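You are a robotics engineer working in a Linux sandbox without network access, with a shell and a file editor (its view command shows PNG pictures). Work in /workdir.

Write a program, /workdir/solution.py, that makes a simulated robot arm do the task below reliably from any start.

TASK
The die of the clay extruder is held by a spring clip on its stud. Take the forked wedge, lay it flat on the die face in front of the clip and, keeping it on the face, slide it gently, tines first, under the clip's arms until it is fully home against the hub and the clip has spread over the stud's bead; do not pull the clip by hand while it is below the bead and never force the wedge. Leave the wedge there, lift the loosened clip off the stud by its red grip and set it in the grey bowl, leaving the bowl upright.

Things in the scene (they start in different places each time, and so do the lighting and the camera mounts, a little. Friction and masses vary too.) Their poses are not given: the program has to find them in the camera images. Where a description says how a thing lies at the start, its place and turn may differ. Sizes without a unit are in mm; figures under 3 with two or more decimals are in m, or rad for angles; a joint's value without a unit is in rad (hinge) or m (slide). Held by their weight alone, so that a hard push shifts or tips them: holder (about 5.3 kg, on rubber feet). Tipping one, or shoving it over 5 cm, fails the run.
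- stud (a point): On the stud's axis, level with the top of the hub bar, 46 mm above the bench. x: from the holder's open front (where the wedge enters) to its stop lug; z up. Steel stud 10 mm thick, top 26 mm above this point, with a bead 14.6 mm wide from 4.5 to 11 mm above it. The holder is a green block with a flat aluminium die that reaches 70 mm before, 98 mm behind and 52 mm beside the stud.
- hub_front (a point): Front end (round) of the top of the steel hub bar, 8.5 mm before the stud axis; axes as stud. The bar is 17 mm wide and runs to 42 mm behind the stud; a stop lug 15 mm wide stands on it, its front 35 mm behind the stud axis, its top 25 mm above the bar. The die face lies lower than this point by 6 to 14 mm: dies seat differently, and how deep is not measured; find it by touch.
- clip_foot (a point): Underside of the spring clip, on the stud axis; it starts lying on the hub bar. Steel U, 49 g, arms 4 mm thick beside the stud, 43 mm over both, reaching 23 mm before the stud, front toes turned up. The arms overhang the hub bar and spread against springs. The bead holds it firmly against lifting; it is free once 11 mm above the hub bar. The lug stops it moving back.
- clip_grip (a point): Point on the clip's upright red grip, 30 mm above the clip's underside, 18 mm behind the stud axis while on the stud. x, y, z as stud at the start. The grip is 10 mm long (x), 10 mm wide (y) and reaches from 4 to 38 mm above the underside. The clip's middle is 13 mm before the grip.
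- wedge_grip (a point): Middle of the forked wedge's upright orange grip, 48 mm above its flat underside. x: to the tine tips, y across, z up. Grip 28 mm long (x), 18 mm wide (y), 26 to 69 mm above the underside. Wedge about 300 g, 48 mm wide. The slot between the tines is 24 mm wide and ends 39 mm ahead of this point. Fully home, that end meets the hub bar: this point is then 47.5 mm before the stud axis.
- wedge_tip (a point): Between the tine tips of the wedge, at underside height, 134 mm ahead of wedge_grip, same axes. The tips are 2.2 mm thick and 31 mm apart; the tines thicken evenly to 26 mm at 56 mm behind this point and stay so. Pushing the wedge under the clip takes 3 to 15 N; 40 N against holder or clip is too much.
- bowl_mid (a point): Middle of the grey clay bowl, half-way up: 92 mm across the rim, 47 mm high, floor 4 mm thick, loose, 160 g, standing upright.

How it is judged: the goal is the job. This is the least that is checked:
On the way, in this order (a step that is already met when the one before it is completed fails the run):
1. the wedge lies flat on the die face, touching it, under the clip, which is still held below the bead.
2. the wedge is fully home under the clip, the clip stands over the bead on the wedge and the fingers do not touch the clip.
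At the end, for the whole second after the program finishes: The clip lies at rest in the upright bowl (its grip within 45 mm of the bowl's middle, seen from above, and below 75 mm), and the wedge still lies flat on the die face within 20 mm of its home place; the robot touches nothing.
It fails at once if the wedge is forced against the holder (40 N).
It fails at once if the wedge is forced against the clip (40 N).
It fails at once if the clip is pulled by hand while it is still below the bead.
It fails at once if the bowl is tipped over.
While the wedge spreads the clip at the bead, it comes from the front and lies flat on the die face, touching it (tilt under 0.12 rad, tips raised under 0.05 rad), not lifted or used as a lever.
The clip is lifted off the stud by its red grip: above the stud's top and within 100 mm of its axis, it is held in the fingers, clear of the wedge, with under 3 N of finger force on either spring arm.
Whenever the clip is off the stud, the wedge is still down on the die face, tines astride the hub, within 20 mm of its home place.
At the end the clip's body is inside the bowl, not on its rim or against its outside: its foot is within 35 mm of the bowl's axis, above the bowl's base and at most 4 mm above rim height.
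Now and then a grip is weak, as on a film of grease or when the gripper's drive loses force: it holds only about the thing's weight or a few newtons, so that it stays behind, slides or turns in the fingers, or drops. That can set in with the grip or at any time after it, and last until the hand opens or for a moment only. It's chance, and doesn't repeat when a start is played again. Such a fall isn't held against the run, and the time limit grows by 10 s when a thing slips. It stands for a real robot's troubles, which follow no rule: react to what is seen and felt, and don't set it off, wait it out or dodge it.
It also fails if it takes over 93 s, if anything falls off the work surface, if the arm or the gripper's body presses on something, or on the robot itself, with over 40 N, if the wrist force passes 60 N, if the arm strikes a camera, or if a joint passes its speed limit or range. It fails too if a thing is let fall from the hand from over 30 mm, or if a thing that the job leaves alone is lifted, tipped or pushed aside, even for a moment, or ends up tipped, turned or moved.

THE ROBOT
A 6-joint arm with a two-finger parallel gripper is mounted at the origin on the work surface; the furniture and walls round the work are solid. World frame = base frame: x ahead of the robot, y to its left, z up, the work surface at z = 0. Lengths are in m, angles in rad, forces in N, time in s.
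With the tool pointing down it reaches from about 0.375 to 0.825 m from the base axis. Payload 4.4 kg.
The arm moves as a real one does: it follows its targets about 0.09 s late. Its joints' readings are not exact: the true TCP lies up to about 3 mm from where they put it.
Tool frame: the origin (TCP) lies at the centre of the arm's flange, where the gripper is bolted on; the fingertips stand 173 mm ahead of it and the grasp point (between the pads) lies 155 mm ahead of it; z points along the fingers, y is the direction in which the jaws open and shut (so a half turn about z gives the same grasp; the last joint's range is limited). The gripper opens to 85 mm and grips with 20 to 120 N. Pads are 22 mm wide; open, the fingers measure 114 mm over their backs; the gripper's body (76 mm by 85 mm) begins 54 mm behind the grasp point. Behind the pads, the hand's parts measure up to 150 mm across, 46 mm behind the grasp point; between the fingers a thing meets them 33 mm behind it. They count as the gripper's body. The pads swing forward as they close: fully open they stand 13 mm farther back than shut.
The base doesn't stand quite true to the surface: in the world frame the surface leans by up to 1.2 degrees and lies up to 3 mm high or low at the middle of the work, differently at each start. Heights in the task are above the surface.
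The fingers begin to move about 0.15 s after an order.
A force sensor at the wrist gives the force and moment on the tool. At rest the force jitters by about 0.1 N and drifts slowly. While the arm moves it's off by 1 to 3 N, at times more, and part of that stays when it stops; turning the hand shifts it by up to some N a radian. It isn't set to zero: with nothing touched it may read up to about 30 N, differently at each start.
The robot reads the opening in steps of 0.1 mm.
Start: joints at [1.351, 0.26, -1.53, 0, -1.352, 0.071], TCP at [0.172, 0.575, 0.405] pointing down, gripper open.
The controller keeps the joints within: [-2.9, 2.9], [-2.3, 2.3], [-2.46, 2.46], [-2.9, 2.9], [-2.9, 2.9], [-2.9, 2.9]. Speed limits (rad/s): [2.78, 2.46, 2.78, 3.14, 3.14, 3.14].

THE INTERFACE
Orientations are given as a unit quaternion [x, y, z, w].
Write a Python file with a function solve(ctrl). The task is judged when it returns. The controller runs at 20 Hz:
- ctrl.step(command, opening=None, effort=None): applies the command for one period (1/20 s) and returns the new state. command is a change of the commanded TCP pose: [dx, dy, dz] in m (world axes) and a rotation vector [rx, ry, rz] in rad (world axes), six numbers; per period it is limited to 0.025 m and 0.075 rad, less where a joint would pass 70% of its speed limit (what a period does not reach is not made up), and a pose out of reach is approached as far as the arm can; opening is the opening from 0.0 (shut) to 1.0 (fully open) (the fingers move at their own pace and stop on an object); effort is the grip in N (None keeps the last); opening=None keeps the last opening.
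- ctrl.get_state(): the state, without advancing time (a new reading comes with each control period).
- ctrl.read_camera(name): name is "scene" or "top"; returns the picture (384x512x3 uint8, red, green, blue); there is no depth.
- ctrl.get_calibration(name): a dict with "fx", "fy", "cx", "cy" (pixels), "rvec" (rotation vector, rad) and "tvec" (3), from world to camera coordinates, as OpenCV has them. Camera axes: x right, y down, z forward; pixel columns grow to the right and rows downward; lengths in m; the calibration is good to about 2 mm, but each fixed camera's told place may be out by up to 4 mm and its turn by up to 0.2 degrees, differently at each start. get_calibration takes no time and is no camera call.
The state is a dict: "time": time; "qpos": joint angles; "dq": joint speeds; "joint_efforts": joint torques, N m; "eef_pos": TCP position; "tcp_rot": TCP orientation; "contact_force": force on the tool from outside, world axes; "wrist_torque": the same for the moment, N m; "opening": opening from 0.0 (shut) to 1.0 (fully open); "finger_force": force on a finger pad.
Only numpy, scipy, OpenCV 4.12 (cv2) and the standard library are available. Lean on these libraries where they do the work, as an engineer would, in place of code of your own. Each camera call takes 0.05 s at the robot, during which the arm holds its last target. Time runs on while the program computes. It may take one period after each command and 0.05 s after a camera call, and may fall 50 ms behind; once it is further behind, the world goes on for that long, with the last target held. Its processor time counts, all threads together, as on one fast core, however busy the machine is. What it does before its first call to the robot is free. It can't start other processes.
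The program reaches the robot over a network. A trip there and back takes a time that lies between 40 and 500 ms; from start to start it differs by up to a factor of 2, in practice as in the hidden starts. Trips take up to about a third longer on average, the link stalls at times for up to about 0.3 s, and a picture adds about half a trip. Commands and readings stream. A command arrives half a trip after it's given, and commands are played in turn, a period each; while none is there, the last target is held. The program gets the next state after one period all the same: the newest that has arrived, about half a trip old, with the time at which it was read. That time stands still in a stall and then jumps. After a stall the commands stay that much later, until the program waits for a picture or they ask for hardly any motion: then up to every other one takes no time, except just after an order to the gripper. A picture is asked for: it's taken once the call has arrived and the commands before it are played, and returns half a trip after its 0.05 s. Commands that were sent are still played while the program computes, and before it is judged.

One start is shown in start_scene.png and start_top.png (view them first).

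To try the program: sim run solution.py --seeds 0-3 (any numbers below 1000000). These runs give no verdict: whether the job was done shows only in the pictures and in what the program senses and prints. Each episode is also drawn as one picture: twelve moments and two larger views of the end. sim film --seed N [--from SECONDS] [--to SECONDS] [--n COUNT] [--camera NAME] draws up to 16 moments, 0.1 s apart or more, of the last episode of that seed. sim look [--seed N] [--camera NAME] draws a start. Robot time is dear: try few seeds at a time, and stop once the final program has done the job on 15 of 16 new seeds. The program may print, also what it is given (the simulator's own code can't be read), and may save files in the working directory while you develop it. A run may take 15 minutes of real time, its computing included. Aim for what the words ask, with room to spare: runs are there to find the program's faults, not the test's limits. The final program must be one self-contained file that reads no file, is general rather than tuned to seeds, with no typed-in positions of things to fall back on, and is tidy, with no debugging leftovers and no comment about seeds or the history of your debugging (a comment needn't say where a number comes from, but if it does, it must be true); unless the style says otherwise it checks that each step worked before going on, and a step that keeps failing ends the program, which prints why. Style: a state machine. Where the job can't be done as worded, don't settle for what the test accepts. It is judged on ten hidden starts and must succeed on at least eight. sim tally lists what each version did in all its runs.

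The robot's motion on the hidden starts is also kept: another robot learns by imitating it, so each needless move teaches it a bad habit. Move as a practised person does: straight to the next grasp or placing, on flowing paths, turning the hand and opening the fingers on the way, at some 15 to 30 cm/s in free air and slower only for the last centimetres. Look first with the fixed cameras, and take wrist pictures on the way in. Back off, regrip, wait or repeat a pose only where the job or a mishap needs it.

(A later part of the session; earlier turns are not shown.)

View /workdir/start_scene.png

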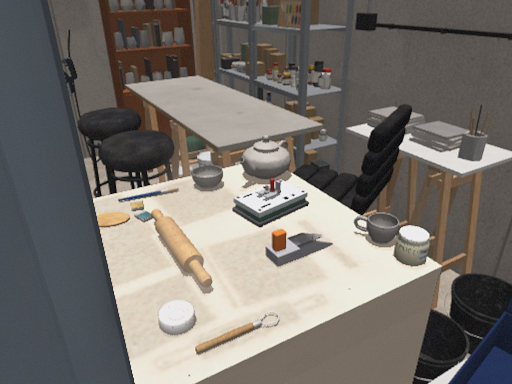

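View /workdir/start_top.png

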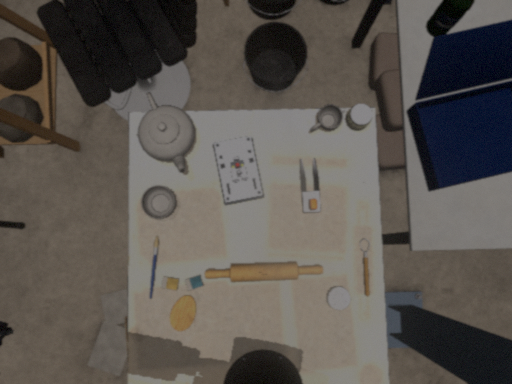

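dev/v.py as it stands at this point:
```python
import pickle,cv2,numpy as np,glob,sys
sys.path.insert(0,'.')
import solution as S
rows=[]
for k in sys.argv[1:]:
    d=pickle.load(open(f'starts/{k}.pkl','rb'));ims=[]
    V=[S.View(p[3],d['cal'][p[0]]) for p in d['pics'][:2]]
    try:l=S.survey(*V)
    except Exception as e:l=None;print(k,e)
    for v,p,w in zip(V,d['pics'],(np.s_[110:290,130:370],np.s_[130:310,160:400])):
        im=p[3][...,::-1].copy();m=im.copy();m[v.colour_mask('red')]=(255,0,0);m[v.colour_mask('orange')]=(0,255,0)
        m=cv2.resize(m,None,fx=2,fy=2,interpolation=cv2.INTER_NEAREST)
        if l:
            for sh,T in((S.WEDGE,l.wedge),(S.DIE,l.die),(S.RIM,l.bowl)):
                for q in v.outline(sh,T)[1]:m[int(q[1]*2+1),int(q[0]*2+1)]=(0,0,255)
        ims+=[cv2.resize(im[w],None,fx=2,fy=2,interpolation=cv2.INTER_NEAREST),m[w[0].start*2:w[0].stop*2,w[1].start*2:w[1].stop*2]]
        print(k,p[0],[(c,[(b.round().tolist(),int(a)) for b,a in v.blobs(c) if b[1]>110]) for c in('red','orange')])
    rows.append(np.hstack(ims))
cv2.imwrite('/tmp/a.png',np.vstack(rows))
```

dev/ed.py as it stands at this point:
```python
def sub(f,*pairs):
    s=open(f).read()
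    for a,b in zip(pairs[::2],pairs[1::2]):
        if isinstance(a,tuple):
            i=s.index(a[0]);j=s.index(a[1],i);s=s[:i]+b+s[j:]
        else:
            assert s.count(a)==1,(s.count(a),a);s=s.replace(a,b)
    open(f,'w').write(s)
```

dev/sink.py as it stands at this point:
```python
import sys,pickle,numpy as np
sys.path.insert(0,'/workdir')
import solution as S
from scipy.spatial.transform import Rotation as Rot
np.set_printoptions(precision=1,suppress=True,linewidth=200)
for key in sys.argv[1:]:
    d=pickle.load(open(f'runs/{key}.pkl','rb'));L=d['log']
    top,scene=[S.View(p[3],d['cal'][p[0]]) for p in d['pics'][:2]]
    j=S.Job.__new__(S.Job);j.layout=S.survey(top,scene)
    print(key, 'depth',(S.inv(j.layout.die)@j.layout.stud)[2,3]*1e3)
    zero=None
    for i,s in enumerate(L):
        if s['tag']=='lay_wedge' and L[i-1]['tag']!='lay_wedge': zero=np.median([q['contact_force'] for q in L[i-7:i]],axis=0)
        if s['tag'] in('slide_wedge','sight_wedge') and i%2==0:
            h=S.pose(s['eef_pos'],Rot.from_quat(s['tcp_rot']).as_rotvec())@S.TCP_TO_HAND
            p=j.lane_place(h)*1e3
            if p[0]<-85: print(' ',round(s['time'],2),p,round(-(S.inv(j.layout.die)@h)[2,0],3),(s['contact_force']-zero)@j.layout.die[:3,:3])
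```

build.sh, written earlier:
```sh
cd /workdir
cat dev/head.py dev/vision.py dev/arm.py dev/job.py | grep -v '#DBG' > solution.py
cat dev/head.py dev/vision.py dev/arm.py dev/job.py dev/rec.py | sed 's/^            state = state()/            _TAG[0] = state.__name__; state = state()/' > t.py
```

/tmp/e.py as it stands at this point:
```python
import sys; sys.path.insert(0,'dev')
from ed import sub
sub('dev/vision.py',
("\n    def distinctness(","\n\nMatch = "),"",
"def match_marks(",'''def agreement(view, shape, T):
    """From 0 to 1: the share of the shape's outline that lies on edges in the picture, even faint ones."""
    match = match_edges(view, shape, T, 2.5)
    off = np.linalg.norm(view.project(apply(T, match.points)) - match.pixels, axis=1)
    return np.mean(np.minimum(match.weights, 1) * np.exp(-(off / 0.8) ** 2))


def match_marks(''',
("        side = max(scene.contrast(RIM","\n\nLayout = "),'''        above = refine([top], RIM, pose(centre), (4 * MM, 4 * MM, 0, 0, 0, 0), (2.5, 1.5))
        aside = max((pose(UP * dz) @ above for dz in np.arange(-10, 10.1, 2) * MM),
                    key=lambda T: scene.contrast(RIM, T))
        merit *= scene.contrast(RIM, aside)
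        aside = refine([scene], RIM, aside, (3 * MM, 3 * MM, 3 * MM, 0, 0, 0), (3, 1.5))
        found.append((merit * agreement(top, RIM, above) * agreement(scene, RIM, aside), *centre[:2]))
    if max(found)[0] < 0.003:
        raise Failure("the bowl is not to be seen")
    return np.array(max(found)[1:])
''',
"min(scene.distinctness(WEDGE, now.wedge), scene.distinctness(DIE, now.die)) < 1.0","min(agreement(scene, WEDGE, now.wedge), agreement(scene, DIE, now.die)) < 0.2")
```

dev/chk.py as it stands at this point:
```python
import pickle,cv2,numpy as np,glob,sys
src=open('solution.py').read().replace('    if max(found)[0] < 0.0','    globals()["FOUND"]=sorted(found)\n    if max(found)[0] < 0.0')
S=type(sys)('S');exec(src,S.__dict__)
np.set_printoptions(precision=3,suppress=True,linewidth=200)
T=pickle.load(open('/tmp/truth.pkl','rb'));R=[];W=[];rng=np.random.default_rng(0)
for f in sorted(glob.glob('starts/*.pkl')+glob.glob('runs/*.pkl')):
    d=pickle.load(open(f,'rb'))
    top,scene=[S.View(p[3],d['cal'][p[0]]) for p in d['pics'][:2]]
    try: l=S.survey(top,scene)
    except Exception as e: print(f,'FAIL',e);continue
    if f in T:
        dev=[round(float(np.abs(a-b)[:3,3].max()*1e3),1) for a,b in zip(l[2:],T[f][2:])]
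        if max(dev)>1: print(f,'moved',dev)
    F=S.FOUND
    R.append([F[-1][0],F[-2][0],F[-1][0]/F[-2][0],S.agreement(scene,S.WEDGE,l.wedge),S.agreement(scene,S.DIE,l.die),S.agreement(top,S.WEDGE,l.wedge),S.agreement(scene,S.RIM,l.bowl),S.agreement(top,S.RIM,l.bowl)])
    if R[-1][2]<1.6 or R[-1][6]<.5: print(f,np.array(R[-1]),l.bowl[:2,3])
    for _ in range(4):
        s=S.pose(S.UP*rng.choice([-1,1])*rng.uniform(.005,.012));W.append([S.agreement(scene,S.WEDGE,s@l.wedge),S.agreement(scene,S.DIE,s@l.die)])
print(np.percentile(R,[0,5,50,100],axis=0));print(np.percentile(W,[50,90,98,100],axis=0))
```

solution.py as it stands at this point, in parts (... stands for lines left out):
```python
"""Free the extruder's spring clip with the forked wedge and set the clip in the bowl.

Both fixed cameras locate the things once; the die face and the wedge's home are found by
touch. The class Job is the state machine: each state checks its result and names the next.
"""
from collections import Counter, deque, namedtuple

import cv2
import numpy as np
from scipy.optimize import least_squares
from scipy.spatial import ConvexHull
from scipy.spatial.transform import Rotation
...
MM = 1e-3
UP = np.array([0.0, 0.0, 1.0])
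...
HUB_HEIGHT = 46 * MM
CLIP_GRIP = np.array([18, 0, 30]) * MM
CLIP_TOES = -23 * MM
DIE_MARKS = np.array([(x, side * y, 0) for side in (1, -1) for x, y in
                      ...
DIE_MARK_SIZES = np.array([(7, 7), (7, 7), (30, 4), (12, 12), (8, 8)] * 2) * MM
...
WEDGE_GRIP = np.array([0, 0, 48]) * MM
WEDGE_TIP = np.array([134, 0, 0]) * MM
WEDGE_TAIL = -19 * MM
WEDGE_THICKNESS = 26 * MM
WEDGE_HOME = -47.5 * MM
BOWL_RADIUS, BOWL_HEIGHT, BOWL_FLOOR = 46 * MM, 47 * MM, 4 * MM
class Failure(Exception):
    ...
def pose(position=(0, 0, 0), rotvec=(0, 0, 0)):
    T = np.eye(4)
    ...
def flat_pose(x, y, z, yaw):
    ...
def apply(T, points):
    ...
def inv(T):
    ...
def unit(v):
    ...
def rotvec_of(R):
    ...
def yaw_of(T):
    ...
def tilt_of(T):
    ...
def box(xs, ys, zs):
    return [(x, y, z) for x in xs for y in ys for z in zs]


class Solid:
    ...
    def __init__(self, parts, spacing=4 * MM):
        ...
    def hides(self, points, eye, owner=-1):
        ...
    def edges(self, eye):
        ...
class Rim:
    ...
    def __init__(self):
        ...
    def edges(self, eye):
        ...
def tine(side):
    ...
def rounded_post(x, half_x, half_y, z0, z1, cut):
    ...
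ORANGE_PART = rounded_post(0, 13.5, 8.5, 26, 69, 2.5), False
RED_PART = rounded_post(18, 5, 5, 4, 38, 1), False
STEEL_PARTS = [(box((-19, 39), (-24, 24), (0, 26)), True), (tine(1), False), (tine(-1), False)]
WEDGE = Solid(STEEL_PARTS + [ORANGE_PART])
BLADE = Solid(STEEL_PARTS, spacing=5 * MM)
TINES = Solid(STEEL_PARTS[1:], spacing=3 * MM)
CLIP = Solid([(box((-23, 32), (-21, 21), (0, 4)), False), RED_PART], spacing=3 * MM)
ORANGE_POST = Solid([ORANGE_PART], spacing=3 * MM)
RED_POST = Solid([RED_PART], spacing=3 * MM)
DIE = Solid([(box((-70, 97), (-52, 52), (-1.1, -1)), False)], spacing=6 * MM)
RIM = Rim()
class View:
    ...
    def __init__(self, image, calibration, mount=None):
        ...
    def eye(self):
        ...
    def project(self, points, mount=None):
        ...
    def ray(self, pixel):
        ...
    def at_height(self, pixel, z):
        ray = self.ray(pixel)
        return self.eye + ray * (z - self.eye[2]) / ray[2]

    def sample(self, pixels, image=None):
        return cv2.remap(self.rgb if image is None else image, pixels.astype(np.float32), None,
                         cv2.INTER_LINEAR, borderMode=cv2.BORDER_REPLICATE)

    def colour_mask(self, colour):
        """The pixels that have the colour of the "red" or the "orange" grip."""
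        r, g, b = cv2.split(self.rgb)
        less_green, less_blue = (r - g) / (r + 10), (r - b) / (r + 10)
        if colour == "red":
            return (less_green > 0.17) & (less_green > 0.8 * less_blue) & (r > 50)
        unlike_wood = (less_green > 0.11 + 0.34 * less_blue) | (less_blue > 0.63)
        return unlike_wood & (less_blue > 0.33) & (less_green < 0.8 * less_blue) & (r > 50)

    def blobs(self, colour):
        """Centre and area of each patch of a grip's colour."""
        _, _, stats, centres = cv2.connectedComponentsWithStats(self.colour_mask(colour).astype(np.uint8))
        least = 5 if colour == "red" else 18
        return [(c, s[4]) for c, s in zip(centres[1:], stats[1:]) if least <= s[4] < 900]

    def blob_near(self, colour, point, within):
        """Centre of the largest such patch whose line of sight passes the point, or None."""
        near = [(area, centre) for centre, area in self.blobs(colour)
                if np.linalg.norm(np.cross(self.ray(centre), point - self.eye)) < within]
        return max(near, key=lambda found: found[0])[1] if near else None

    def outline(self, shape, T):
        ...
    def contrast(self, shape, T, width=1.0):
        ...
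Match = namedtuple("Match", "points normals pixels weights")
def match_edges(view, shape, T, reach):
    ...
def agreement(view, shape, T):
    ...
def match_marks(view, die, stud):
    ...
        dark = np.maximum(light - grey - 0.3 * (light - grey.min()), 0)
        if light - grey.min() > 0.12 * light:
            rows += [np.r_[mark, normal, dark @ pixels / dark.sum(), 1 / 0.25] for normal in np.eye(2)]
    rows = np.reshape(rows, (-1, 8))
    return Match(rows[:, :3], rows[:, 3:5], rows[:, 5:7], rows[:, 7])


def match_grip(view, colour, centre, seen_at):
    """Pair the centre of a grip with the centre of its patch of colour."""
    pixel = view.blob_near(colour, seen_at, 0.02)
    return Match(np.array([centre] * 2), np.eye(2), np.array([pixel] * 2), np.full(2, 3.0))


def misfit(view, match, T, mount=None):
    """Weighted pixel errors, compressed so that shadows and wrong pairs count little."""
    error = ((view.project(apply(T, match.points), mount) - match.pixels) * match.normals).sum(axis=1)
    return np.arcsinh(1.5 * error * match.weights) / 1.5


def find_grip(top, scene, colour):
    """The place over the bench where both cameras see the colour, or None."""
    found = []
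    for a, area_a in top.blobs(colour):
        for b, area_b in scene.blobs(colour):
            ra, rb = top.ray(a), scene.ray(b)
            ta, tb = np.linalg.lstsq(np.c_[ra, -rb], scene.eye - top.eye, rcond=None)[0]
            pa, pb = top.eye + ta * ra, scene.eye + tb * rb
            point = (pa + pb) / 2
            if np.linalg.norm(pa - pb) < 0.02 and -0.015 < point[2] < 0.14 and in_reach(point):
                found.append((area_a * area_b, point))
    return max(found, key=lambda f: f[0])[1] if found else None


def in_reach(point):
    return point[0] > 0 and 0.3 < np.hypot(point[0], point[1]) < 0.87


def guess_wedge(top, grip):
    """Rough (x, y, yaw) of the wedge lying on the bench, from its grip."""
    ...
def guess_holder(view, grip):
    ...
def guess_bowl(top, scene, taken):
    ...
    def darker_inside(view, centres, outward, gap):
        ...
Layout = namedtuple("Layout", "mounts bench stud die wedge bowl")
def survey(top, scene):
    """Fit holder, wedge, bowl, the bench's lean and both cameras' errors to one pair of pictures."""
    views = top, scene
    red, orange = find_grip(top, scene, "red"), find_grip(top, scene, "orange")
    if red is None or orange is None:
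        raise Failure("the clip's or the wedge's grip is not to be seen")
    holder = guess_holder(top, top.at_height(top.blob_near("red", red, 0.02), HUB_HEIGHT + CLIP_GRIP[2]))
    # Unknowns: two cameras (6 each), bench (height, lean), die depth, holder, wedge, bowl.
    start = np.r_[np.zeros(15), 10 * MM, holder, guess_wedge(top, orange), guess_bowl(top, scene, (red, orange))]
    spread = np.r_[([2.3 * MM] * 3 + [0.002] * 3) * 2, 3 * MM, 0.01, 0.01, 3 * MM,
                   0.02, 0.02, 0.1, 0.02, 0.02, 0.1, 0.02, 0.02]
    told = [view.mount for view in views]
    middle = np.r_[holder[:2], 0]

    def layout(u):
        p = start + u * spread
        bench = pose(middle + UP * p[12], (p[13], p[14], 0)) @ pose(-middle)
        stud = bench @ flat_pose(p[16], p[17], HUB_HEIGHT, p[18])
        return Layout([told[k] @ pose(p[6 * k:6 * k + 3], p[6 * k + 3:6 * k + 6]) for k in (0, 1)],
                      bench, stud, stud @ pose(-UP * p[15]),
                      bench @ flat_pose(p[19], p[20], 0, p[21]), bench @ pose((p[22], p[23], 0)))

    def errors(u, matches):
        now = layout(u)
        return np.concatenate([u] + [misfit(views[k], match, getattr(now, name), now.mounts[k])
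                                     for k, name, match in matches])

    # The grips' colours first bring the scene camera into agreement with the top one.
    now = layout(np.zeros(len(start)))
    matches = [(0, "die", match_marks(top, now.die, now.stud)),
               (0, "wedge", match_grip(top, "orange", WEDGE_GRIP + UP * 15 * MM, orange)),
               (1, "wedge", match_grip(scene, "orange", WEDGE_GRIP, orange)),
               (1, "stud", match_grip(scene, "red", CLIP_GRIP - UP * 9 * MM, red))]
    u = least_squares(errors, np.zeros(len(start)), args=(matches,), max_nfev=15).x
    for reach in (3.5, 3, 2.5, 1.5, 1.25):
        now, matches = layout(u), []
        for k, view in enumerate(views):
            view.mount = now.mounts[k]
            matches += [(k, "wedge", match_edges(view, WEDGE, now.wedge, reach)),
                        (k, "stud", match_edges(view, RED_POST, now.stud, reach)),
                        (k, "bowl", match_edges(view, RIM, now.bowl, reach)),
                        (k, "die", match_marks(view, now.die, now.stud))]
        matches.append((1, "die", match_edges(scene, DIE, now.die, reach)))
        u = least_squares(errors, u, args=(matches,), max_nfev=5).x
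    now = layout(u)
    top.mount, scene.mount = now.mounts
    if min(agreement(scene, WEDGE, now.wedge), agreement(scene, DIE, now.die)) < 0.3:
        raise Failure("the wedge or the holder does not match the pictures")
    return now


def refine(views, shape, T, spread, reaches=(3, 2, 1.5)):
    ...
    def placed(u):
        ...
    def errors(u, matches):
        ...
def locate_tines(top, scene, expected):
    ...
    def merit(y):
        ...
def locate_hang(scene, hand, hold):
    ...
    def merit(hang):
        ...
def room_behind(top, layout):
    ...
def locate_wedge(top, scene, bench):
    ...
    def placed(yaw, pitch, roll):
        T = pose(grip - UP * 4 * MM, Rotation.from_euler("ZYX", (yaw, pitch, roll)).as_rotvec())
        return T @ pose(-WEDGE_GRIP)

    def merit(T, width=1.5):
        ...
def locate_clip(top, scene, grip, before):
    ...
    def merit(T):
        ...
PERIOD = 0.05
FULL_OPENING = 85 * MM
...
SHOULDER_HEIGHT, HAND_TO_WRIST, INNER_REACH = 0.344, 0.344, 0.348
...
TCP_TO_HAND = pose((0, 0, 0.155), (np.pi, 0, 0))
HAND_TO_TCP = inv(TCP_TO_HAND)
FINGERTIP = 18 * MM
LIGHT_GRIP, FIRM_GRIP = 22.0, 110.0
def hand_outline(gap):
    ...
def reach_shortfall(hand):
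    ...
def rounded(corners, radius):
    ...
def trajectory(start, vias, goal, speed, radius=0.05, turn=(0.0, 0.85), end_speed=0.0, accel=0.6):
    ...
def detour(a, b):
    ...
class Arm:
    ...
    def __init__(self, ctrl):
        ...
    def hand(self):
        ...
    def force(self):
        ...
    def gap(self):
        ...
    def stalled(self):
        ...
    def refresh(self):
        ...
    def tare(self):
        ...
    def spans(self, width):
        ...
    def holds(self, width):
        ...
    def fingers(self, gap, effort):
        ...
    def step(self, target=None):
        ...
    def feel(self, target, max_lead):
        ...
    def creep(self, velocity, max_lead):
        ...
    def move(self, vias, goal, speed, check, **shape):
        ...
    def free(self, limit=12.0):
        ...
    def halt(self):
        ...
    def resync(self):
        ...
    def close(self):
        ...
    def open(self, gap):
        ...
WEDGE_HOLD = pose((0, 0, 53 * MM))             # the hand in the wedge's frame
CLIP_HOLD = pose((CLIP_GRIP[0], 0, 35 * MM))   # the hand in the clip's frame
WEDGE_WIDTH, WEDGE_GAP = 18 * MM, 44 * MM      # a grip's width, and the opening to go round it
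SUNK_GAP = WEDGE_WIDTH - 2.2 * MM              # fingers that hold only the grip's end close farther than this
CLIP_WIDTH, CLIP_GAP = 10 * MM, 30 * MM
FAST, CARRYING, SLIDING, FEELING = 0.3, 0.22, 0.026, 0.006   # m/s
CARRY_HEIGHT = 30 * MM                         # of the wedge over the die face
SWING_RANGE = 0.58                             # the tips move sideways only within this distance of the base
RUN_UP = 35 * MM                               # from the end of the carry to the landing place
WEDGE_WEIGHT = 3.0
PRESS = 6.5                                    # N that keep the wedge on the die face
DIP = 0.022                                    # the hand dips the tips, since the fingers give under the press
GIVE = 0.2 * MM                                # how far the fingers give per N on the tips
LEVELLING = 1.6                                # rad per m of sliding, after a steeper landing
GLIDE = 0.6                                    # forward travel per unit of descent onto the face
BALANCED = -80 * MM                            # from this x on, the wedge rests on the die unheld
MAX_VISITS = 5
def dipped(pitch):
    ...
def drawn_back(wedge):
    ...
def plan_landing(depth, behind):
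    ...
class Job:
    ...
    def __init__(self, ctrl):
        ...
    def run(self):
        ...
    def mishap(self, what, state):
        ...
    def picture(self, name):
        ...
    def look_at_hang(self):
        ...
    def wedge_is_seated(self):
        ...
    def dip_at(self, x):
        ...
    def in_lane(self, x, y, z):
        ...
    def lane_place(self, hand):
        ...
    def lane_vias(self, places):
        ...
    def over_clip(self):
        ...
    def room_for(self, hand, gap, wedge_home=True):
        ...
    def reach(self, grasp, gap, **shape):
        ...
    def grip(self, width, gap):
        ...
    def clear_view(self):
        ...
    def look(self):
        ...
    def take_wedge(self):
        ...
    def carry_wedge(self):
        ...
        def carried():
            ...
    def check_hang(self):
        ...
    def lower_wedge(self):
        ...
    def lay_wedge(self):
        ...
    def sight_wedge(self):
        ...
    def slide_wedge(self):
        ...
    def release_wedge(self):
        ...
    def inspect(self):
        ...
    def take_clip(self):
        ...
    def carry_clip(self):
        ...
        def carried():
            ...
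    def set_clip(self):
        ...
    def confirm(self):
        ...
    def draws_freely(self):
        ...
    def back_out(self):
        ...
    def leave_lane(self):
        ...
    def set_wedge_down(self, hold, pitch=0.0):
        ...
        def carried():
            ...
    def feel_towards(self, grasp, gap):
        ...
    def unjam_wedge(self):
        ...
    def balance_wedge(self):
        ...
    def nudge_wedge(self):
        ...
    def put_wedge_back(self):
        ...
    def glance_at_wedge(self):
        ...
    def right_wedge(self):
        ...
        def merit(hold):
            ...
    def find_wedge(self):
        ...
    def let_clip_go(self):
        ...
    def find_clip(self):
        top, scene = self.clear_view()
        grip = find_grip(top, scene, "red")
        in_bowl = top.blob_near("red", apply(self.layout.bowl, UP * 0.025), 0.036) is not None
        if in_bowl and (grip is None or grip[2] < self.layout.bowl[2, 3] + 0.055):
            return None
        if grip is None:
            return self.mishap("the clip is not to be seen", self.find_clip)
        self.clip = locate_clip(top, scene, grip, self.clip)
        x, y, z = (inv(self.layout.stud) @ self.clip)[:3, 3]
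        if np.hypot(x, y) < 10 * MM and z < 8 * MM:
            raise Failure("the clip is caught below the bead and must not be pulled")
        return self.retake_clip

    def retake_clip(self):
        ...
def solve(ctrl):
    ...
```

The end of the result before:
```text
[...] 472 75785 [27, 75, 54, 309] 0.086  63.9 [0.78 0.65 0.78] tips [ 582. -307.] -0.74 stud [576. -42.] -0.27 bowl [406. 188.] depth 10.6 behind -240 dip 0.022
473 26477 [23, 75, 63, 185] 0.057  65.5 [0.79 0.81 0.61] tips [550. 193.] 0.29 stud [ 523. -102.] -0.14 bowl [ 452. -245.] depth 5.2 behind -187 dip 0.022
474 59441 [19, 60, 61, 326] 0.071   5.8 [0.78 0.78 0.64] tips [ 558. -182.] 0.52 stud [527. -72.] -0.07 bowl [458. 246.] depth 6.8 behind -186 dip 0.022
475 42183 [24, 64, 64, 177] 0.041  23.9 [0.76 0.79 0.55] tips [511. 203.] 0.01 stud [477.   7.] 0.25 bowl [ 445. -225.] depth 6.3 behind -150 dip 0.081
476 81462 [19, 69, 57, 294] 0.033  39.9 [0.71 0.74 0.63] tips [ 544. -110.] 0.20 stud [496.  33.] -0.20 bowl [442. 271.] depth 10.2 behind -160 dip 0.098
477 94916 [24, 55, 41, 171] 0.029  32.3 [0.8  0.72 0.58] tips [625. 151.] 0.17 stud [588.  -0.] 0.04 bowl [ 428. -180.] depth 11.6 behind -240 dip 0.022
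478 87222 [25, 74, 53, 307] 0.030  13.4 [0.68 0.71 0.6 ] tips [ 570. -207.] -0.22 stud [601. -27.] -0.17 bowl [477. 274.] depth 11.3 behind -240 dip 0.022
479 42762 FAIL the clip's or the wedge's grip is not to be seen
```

```bash
cd /workdir && python3 dev/v.py 42762 23516; python3 - <<'E'
import pickle,numpy as np
np.set_printoptions(linewidth=200,precision=2,suppress=True)
import sys;sys.path.insert(0,'.');import solution as S
d=pickle.load(open('starts/42762.pkl','rb'));top,scene=[S.View(p[3],d['cal'][p[0]]) for p in d['pics'][:2]]
print(S.find_grip(top,scene,'red'),S.find_grip(top,scene,'orange'))
E
```

View /tmp/a.png

```text
42762 the clip's or the wedge's grip is not to be seen
42762 top [('red', [([293.0, 168.0], 24)]), ('orange', [])]
42762 scene [('red', [([298.0, 204.0], 64)]), ('orange', [([162.0, 121.0], 248), ([186.0, 131.0], 24), ([166.0, 181.0], 167)])]
23516 top [('red', [([229.0, 174.0], 27)]), ('orange', [([169.0, 227.0], 88)])]
23516 scene [('red', [([257.0, 181.0], 57)]), ('orange', [([171.0, 112.0], 18), ([184.0, 174.0], 168)])]
[ 0.6  -0.08  0.07] None
```

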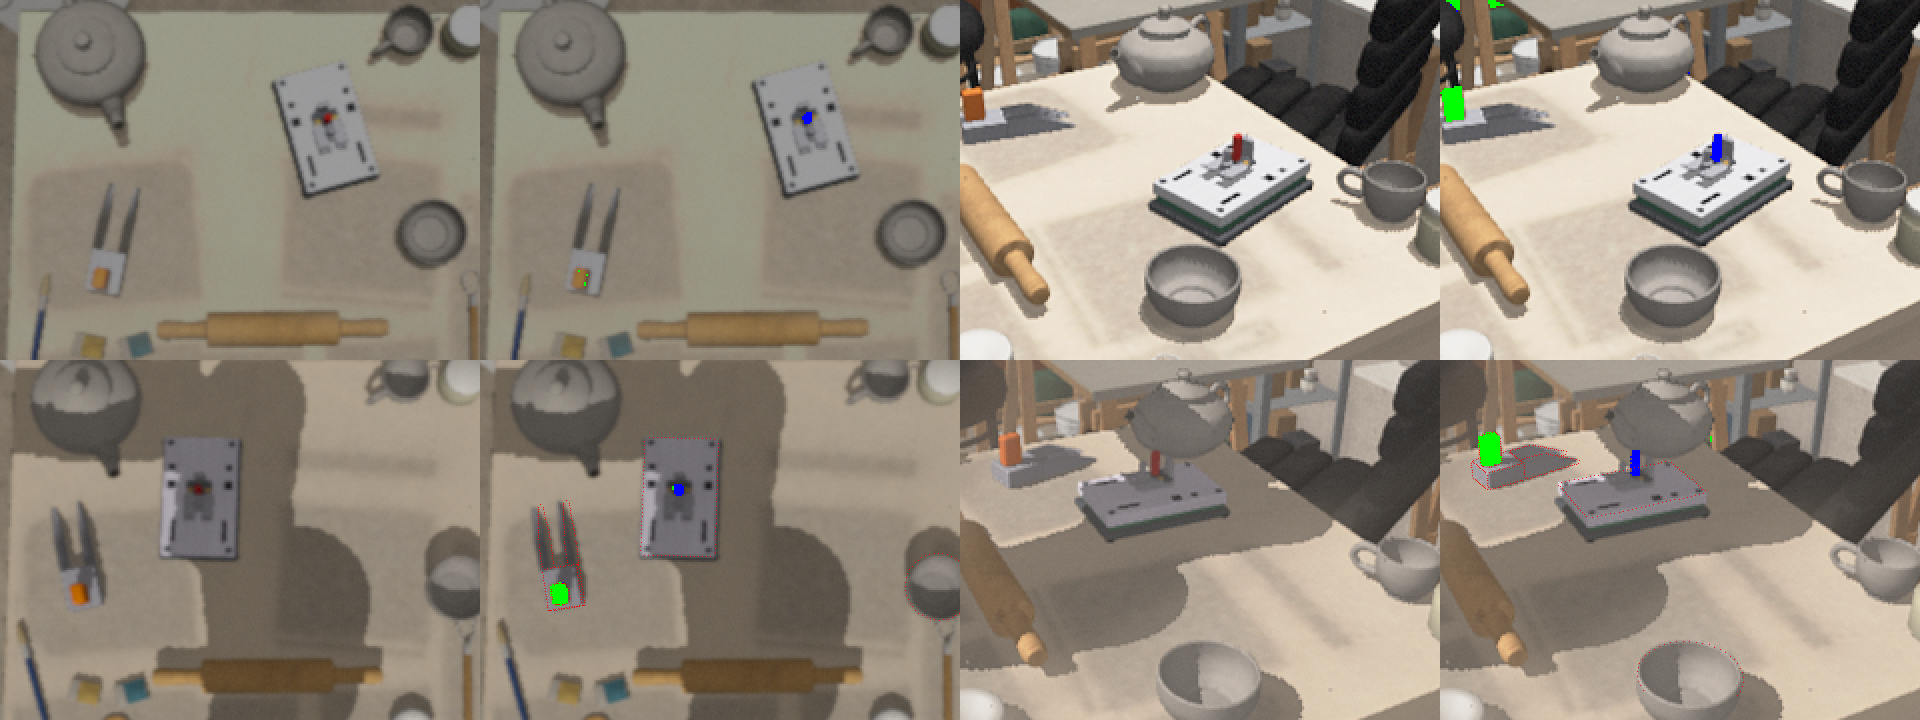

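```bash
cd /workdir && grep -n "find_grip\|match_grip" dev/*.py | grep -v "^dev/\(bowl\|red\|col\)"; cat > /tmp/e.py <<'E'
import sys; sys.path.insert(0,'dev')
from ed import sub
sub('dev/vision.py',
("    def colour_mask(","    def blob_near("),'''    def colour_mask(self, colour, pale=False):
        """The pixels that have the colour of the "red" or the "orange" grip; pale orange takes in wood."""
        r, g, b = cv2.split(self.rgb)
        less_green, less_blue = (r - g) / (r + 10), (r - b) / (r + 10)
        if colour == "red":
            return (less_green > (0.1 if pale else 0.17)) & (less_green > 0.8 * less_blue) & (r > 50)
        unlike_wood = (less_green > 0.11 + 0.34 * less_blue) | (less_blue > 0.63)
        return (unlike_wood | pale) & (less_blue > 0.33) & (less_green < 0.8 * less_blue) & (r > 50)

    def blobs(self, colour, pale=False):
        """Centre and area of each patch of a grip's colour."""
        _, _, stats, centres = cv2.connectedComponentsWithStats(self.colour_mask(colour, pale).astype(np.uint8))
        least = 5 if colour == "red" else 30
        return [(c, s[4]) for c, s in zip(centres[1:], stats[1:]) if least <= s[4] < 900]

''',
("def match_grip(","def misfit("),'''def match_point(point, pixel):
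    return Match(np.array([point] * 2), np.eye(2), np.array([pixel] * 2), np.full(2, 3.0))


''',
("def find_grip(","def in_reach("),'''Sighting = namedtuple("Sighting", "point in_top in_scene")


def find_grip(top, scene, colour):
    """Where over the bench both cameras see the colour, or None. From above, glare may pale it."""
    for pale in (False, True):
        found = []
        for (a, area_a), (b, area_b) in product(top.blobs(colour, pale), scene.blobs(colour)):
            ra, rb = top.ray(a), scene.ray(b)
            ta, tb = np.linalg.lstsq(np.c_[ra, -rb], scene.eye - top.eye, rcond=None)[0]
            pa, pb = top.eye + ta * ra, scene.eye + tb * rb
            point = (pa + pb) / 2
            if np.linalg.norm(pa - pb) < 0.02 and -0.015 < point[2] < 0.14 and in_reach(point):
                found.append((area_b / (0.01 + point[2]) if pale else area_a * area_b, Sighting(point, a, b)))
        if found:
            return max(found, key=lambda f: f[0])[1]
    return None


''',
"""top.at_height(top.blob_near("red", red, 0.02), HUB_HEIGHT + CLIP_GRIP[2]))
""","""top.at_height(red.in_top, HUB_HEIGHT + CLIP_GRIP[2]))
    wedge, bowl = guess_wedge(top, orange.point), guess_bowl(top, scene, (red.point, orange.point))
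""",
"holder, guess_wedge(top, orange), guess_bowl(top, scene, (red, orange))]","holder, wedge, bowl]",
'match_grip(top, "orange", WEDGE_GRIP + UP * 15 * MM, orange)','match_point(WEDGE_GRIP + UP * 15 * MM, orange.in_top)',
'match_grip(scene, "orange", WEDGE_GRIP, orange)','match_point(WEDGE_GRIP, orange.in_scene)',
'match_grip(scene, "red", CLIP_GRIP - UP * 9 * MM, red)','match_point(CLIP_GRIP - UP * 9 * MM, red.in_scene)',
"min(agreement(scene, WEDGE, now.wedge), agreement(scene, DIE, now.die)) < 0.3:","agreement(scene, WEDGE, now.wedge) < 0.4 or max(agreement(view, DIE, now.die) for view in views) < 0.3:",
"T = pose(grip - UP * 4 * MM,","T = pose(grip.point - UP * 4 * MM,")
sub('dev/job.py',"grip[2] < self.layout.bowl","grip.point[2] < self.layout.bowl","locate_clip(top, scene, grip, self.clip)","locate_clip(top, scene, grip.point, self.clip)")
E
python3 /tmp/e.py; grep -n "^from collections" dev/*.py; sed -i 's/^from collections import Counter, deque, namedtuple/&\nfrom itertools import product/' dev/head.py dev/vision.py; sed -i 's/    return \[(x, y, z) for x in xs for y in ys for z in zs\]/    return list(product(xs, ys, zs))/' dev/vision.py; sh dev/build.sh; head -14 solution.py; mv old/* starts/
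cat > dev/chk.py <<'E'
import pickle,cv2,numpy as np,glob,sys
src=open('solution.py').read()
S=type(sys)('S');exec(src,S.__dict__)
P=type(sys)('P');exec(src.replace('for pale in (False, True)','for pale in (True,)'),P.__dict__)
np.set_printoptions(precision=3,suppress=True,linewidth=200)
T=pickle.load(open('/tmp/truth.pkl','rb'));R=[];bad=0
for f in sorted(glob.glob('starts/*.pkl')+glob.glob('runs/*.pkl')):
    d=pickle.load(open(f,'rb'))
    V=lambda M:[M.View(p[3],d['cal'][p[0]]) for p in d['pics'][:2]]
    top,scene=V(S)
    try: l=S.survey(top,scene)
    except Exception as e: print(f,'FAIL',e);continue
    D=lambda x,y:[round(float(np.abs(a-b)[:3,3].max()*1e3),1) for a,b in zip(x[2:],y[2:])]
    if f in T and max(D(l,T[f]))>1: print(f,'moved',D(l,T[f]))
    try:
        m=P.survey(*V(P))
        if max(D(l,m))>1: print(f,'pale moved',D(l,m))
    except Exception as e: print(f,'pale FAIL',e)
    R.append([S.agreement(scene,S.WEDGE,l.wedge),max(S.agreement(v,S.DIE,l.die) for v in(top,scene)),S.agreement(scene,S.RIM,l.bowl)])
print(len(R),np.percentile(R,[0,5,50,100],axis=0))
E
python3 dev/chk.py
```

```text
dev/job.py:570:        grip = find_grip(top, scene, "red")
dev/vision.py:277:def match_grip(view, colour, centre, seen_at):
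dev/vision.py:289:def find_grip(top, scene, colour):
dev/vision.py:362:    red, orange = find_grip(top, scene, "red"), find_grip(top, scene, "orange")
dev/vision.py:389:               (0, "wedge", match_grip(top, "orange", WEDGE_GRIP + UP * 15 * MM, orange)),
dev/vision.py:390:               (1, "wedge", match_grip(scene, "orange", WEDGE_GRIP, orange)),
dev/vision.py:391:               (1, "stud", match_grip(scene, "red", CLIP_GRIP - UP * 9 * MM, red))]
dev/vision.py:459:    views, grip = (top, scene), find_grip(top, scene, "orange")
dev/vision.py:1:from collections import Counter, deque, namedtuple
"""Free the extruder's spring clip with the forked wedge and set the clip in the bowl.

Both fixed cameras locate the things once; the die face and the wedge's home are found by
touch. The class Job is the state machine: each state checks its result and names the next.
"""
from collections import Counter, deque, namedtuple
from itertools import product

import cv2
import numpy as np
from scipy.optimize import least_squares
from scipy.spatial import ConvexHull
from scipy.spatial.transform import Rotation

starts/50147.pkl moved [0.3, 0.3, 0.3, 315.9]
102 [[0.54  0.667 0.467]
 [0.636 0.696 0.547]
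 [0.742 0.79  0.672]
 [0.839 0.939 0.862]]
```

```bash
cd /workdir && sed -i 's/area_b \/ (0.01 + point\[2\]) if pale else area_a \* area_b/area_a * area_b/' dev/vision.py && sh dev/build.sh && python3 dev/chk.py && awk 'length>120{print FILENAME": "FNR}' solution.py; sed -i 's/for pale in (False, True)/&/' dev/vision.py; sim run t.py --seeds 476,475,461,479,469 2>&1 | grep -v drawn
```

```text
starts/50147.pkl moved [0.3, 0.3, 0.3, 315.9]
starts/94213.pkl pale FAIL the wedge or the holder does not match the pictures
102 [[0.54  0.667 0.467]
 [0.636 0.696 0.547]
 [0.742 0.79  0.672]
 [0.839 0.939 0.862]]
seed 476: ran (24.19 s, 0.45 s of it while the program computed)
  peaks (forces smoothed over 0.04 s; joint_speed as a share of its limit): {'wrist_N': 16.61, 'joint_speed': 0.3}
  printed:
    key 81462
    hang 0.0 3.0 16.512295081967213
    touch [-154.3     0.05   -1.3 ] -21.85316741019244 0.09761692575487815
    sight [-153.68    0.07   -2.09] [-153.7    -1.28    0.  ]
    home [-48.47   1.23  -2.16]
    seen -47.96710188431069 -0.8592527894494828
    clip 0.5079119296188539 -1.465224139299004
    set -0.3385854601476307 [0.05 0.19 1.4 ]
    done: the clip is in the bowl
seed 475: ran (22.55 s, 0.43 s of it while the program computed)
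  peaks (forces smoothed over 0.04 s; joint_speed as a share of its limit): {'wrist_N': 20.95, 'joint_speed': 0.26}
  printed:
    key 42183
    hang 0.0 -3.0 16.512295081967213
    touch [-159.53    0.22   -0.89] -24.20739625205195 0.0805294525920267
    sight [-157.86    0.01   -0.81] [-158.95    0.42    0.06]
    home [-48.16  -0.32  -1.27]
    seen -47.941465429380045 -1.4913997621821133
    clip 0.3093170030626369 -0.9353104672189944
    set -1.3503814087415522 [-0.   -0.56  1.74]
    done: the clip is in the bowl
seed 461: ran (23.97 s, 0.48 s of it while the program computed)
  peaks (forces smoothed over 0.04 s; joint_speed as a share of its limit): {'wrist_N': 13.83, 'joint_speed': 0.27}
  printed:
    key 23516
    hang 0.0 -6.0 16.721311475409838
    touch [-166.35    0.06    0.55] -33.0 0.022
    sight [-165.56    0.09   -0.44] [-164.64    4.98    0.  ]
    home [-47.42  -4.95  -1.56]
    seen -46.78497480371202 -0.12758764631333464
    clip 0.6301967795386831 -1.0716690480549809
    set -0.3760057134090111 [ 0.08 -0.64  1.47]
    done: the clip is in the bowl
seed 479: ran (23.56 s, 0.43 s of it while the program computed)
  peaks (forces smoothed over 0.04 s; joint_speed as a share of its limit): {'wrist_N': 17.53, 'joint_speed': 0.34}
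  printed:
    key 42762
    hang 0.0 0.0 16.616803278688526
    touch [-166.26    0.11    0.37] -33.0 0.022
    sight [-165.66    0.06   -0.53] [-164.52    1.67    0.  ]
    home [-50.25  -1.51  -0.83]
    seen -47.120054443644364 0.9452675305972602
    clip -0.7698071479650404 -1.729016719902693
    set -0.6253343624666313 [-0.01 -0.48  1.36]
    done: the clip is in the bowl
seed 469: ran (83.0 s, 0.69 s of it while the program computed)
  peaks (forces smoothed over 0.04 s; joint_speed as a share of its limit): {'wrist_N': 19.76, 'joint_speed': 0.38}
  printed:
    key 17415
    hang 0.0 -3.0 16.616803278688526
    touch [-169.98    0.21    6.78] -33.0 0.022
    sight [-168.8     0.31    6.05] [-167.07    1.87    0.  ]
    10.7 s: the wedge slipped before the clip was over the bead
    hang back 0.0 0.0 16.616803278688526
    glance [ 1.55  4.7  -0.  ] [ 0.   -0.   -0.06] 0.6301872730255127 0.6749482750892639
    hang 0.0 0.0 16.616803278688526
    touch [-169.96    0.24    7.61] -33.0 0.022
    sight [-168.11    0.53    6.61] [-169.73    2.33    0.  ]
    25.2 s: the wedge slipped before the clip was over the bead
    hang back 0.0 0.0 16.616803278688526
    glance [ 1.75  3.29 -0.01] [ 0.    0.   -0.03] 0.6303459405899048 0.6805615425109863
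    hang 0.0 -3.0 16.721311475409838
    touch [-170.2     0.4     6.68] -33.0 0.022
    sight [-169.46    0.4     5.36] [-170.41    2.16    0.  ]
    40.7 s: the wedge slipped before the clip was over the bead
    hang back 0.0 0.0 16.721311475409838
    glance [1.63 4.81 0.  ] [ 0.   -0.   -0.05] 0.6314069032669067 0.6789239645004272
    hang 0.0 0.0 16.616803278688526
    touch [-170.13    0.43    7.68] -33.0 0.022
    sight [-169.69    0.36    5.44] [-169.69    2.33    0.  ]
    56.6 s: the wedge slipped before the clip was over the bead
    hang back 0.0 0.0 16.616803278688526
    glance [ 1.27  2.35 -0.01] [ 0.    0.   -0.04] 0.6328626871109009 0.6795970797538757
    hang 0.0 0.0 16.512295081967213
    touch [-171.47   -0.03    8.11] -33.0 0.022
    sight [-170.07    0.22    5.16] [-165.46    3.11    0.  ]
    72.9 s: the wedge slipped before the clip was over the bead
    hang back 0.0 0.0 16.512295081967213
    glance [ 2.81  2.96 -0.03] [-0.   -0.    0.01] 0.6430293917655945 0.6905101537704468
    stopped: the step take_wedge keeps failing
5 run
```

```bash
cd /workdir && python3 dev/plot.py 17415 3.5 12 /tmp/p.png; python3 dev/sink.py 17415 | head -36; python3 dev/v.py 17415
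```

View /tmp/p.png

```text
17415 depth 10.246287602287067
  9.74 [-168.8    0.3    6.1] 0.02 [-0.  -2.8 14.2]
  9.84 [-168.8    0.3    6. ] 0.02 [-0.1 -2.6 14.2]
  9.93 [-168.6   -0.1    6.1] 0.02 [ 0.5 -0.8 10.5]
  10.04 [-168.3   -1.1    6. ] 0.02 [1.  0.4 6.4]
  10.14 [-167.5   -1.8    6.3] 0.02 [-0.4  0.2  1.7]
  10.24 [-166.1   -1.9    6.3] 0.019 [-0.6  0.   2.7]
  10.33 [-164.4   -1.7    6.2] 0.019 [-0.4 -1.   4.2]
  10.44 [-162.2   -1.3    5.7] 0.02 [-0.6 -1.   5.2]
  10.54 [-159.9   -1.2    5.3] 0.02 [-0.3 -0.8  3.3]
  10.63 [-157.5   -1.2    5.2] 0.02 [-0.7  0.2  1.9]
  10.74 [-154.4   -1.3    5.1] 0.019 [-0.7  0.1  1. ]
  24.47 [-168.1    0.5    6.6] 0.019 [ 1.7 -2.5 19.4]
  24.57 [-168.1    0.5    6.6] 0.019 [ 1.6 -2.6 19.4]
  24.67 [-168.     0.     6.6] 0.019 [ 2.2 -0.4 15.4]
  24.77 [-167.6   -0.9    6.6] 0.019 [ 2.6  0.9 11. ]
  24.87 [-166.7   -1.7    7. ] 0.018 [-0.1 -0.2  3.8]
  24.95 [-165.8   -2.1    7. ] 0.018 [-0.5 -0.2  3.2]
  25.01 [-165.    -2.1    6.8] 0.018 [-0.5 -0.1  3.7]
  25.01 [-165.    -2.1    6.8] 0.018 [-0.5 -0.1  3.7]
  39.14 [-169.5    0.4    5.4] 0.021 [ 0.6 -0.5  5.1]
  39.24 [-169.5    0.4    5.3] 0.021 [ 0.6 -0.5  5.1]
  39.34 [-169.4    0.3    5.4] 0.021 [0.8 0.3 4.3]
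  39.43 [-169.2   -0.5    5.3] 0.021 [0.  0.3 2.4]
  39.54 [-168.8   -1.6    5.4] 0.021 [-0.1  0.4  1.7]
  39.64 [-168.1   -2.4    5.3] 0.021 [-0.5  0.3  0.9]
  39.74 [-166.3   -2.3    5.4] 0.021 [-0.7 -0.4  1.7]
  39.83 [-164.4   -1.8    5. ] 0.021 [-0.3 -0.7  2. ]
  39.94 [-162.1   -1.3    4.2] 0.022 [-0.2 -0.9  2. ]
  40.04 [-159.8   -1.3    3.6] 0.022 [-0.  -0.2  0.9]
  40.13 [-157.4   -1.4    3.4] 0.022 [-0.2 -0.1  0.8]
  40.24 [-154.3   -1.6    3.5] 0.021 [-0.   0.   0.6]
  40.34 [-151.4   -1.6    3.5] 0.021 [-0.1 -0.2  0.7]
  40.44 [-148.7   -1.5    3.4] 0.02 [-0.5  0.1  0.9]
  40.54 [-146.    -1.4    3.1] 0.02 [-0.4  0.1  1.4]
  40.64 [-143.3   -1.3    2.8] 0.02 [-0.5 -0.6  0.6]
17415 top [('red', [([248.0, 144.0], 27)]), ('orange', [([343.0, 186.0], 70)])]
17415 scene [('red', [([292.0, 172.0], 46)]), ('orange', [([168.0, 116.0], 253), ([192.0, 126.0], 31), ([321.0, 241.0], 198)])]
```

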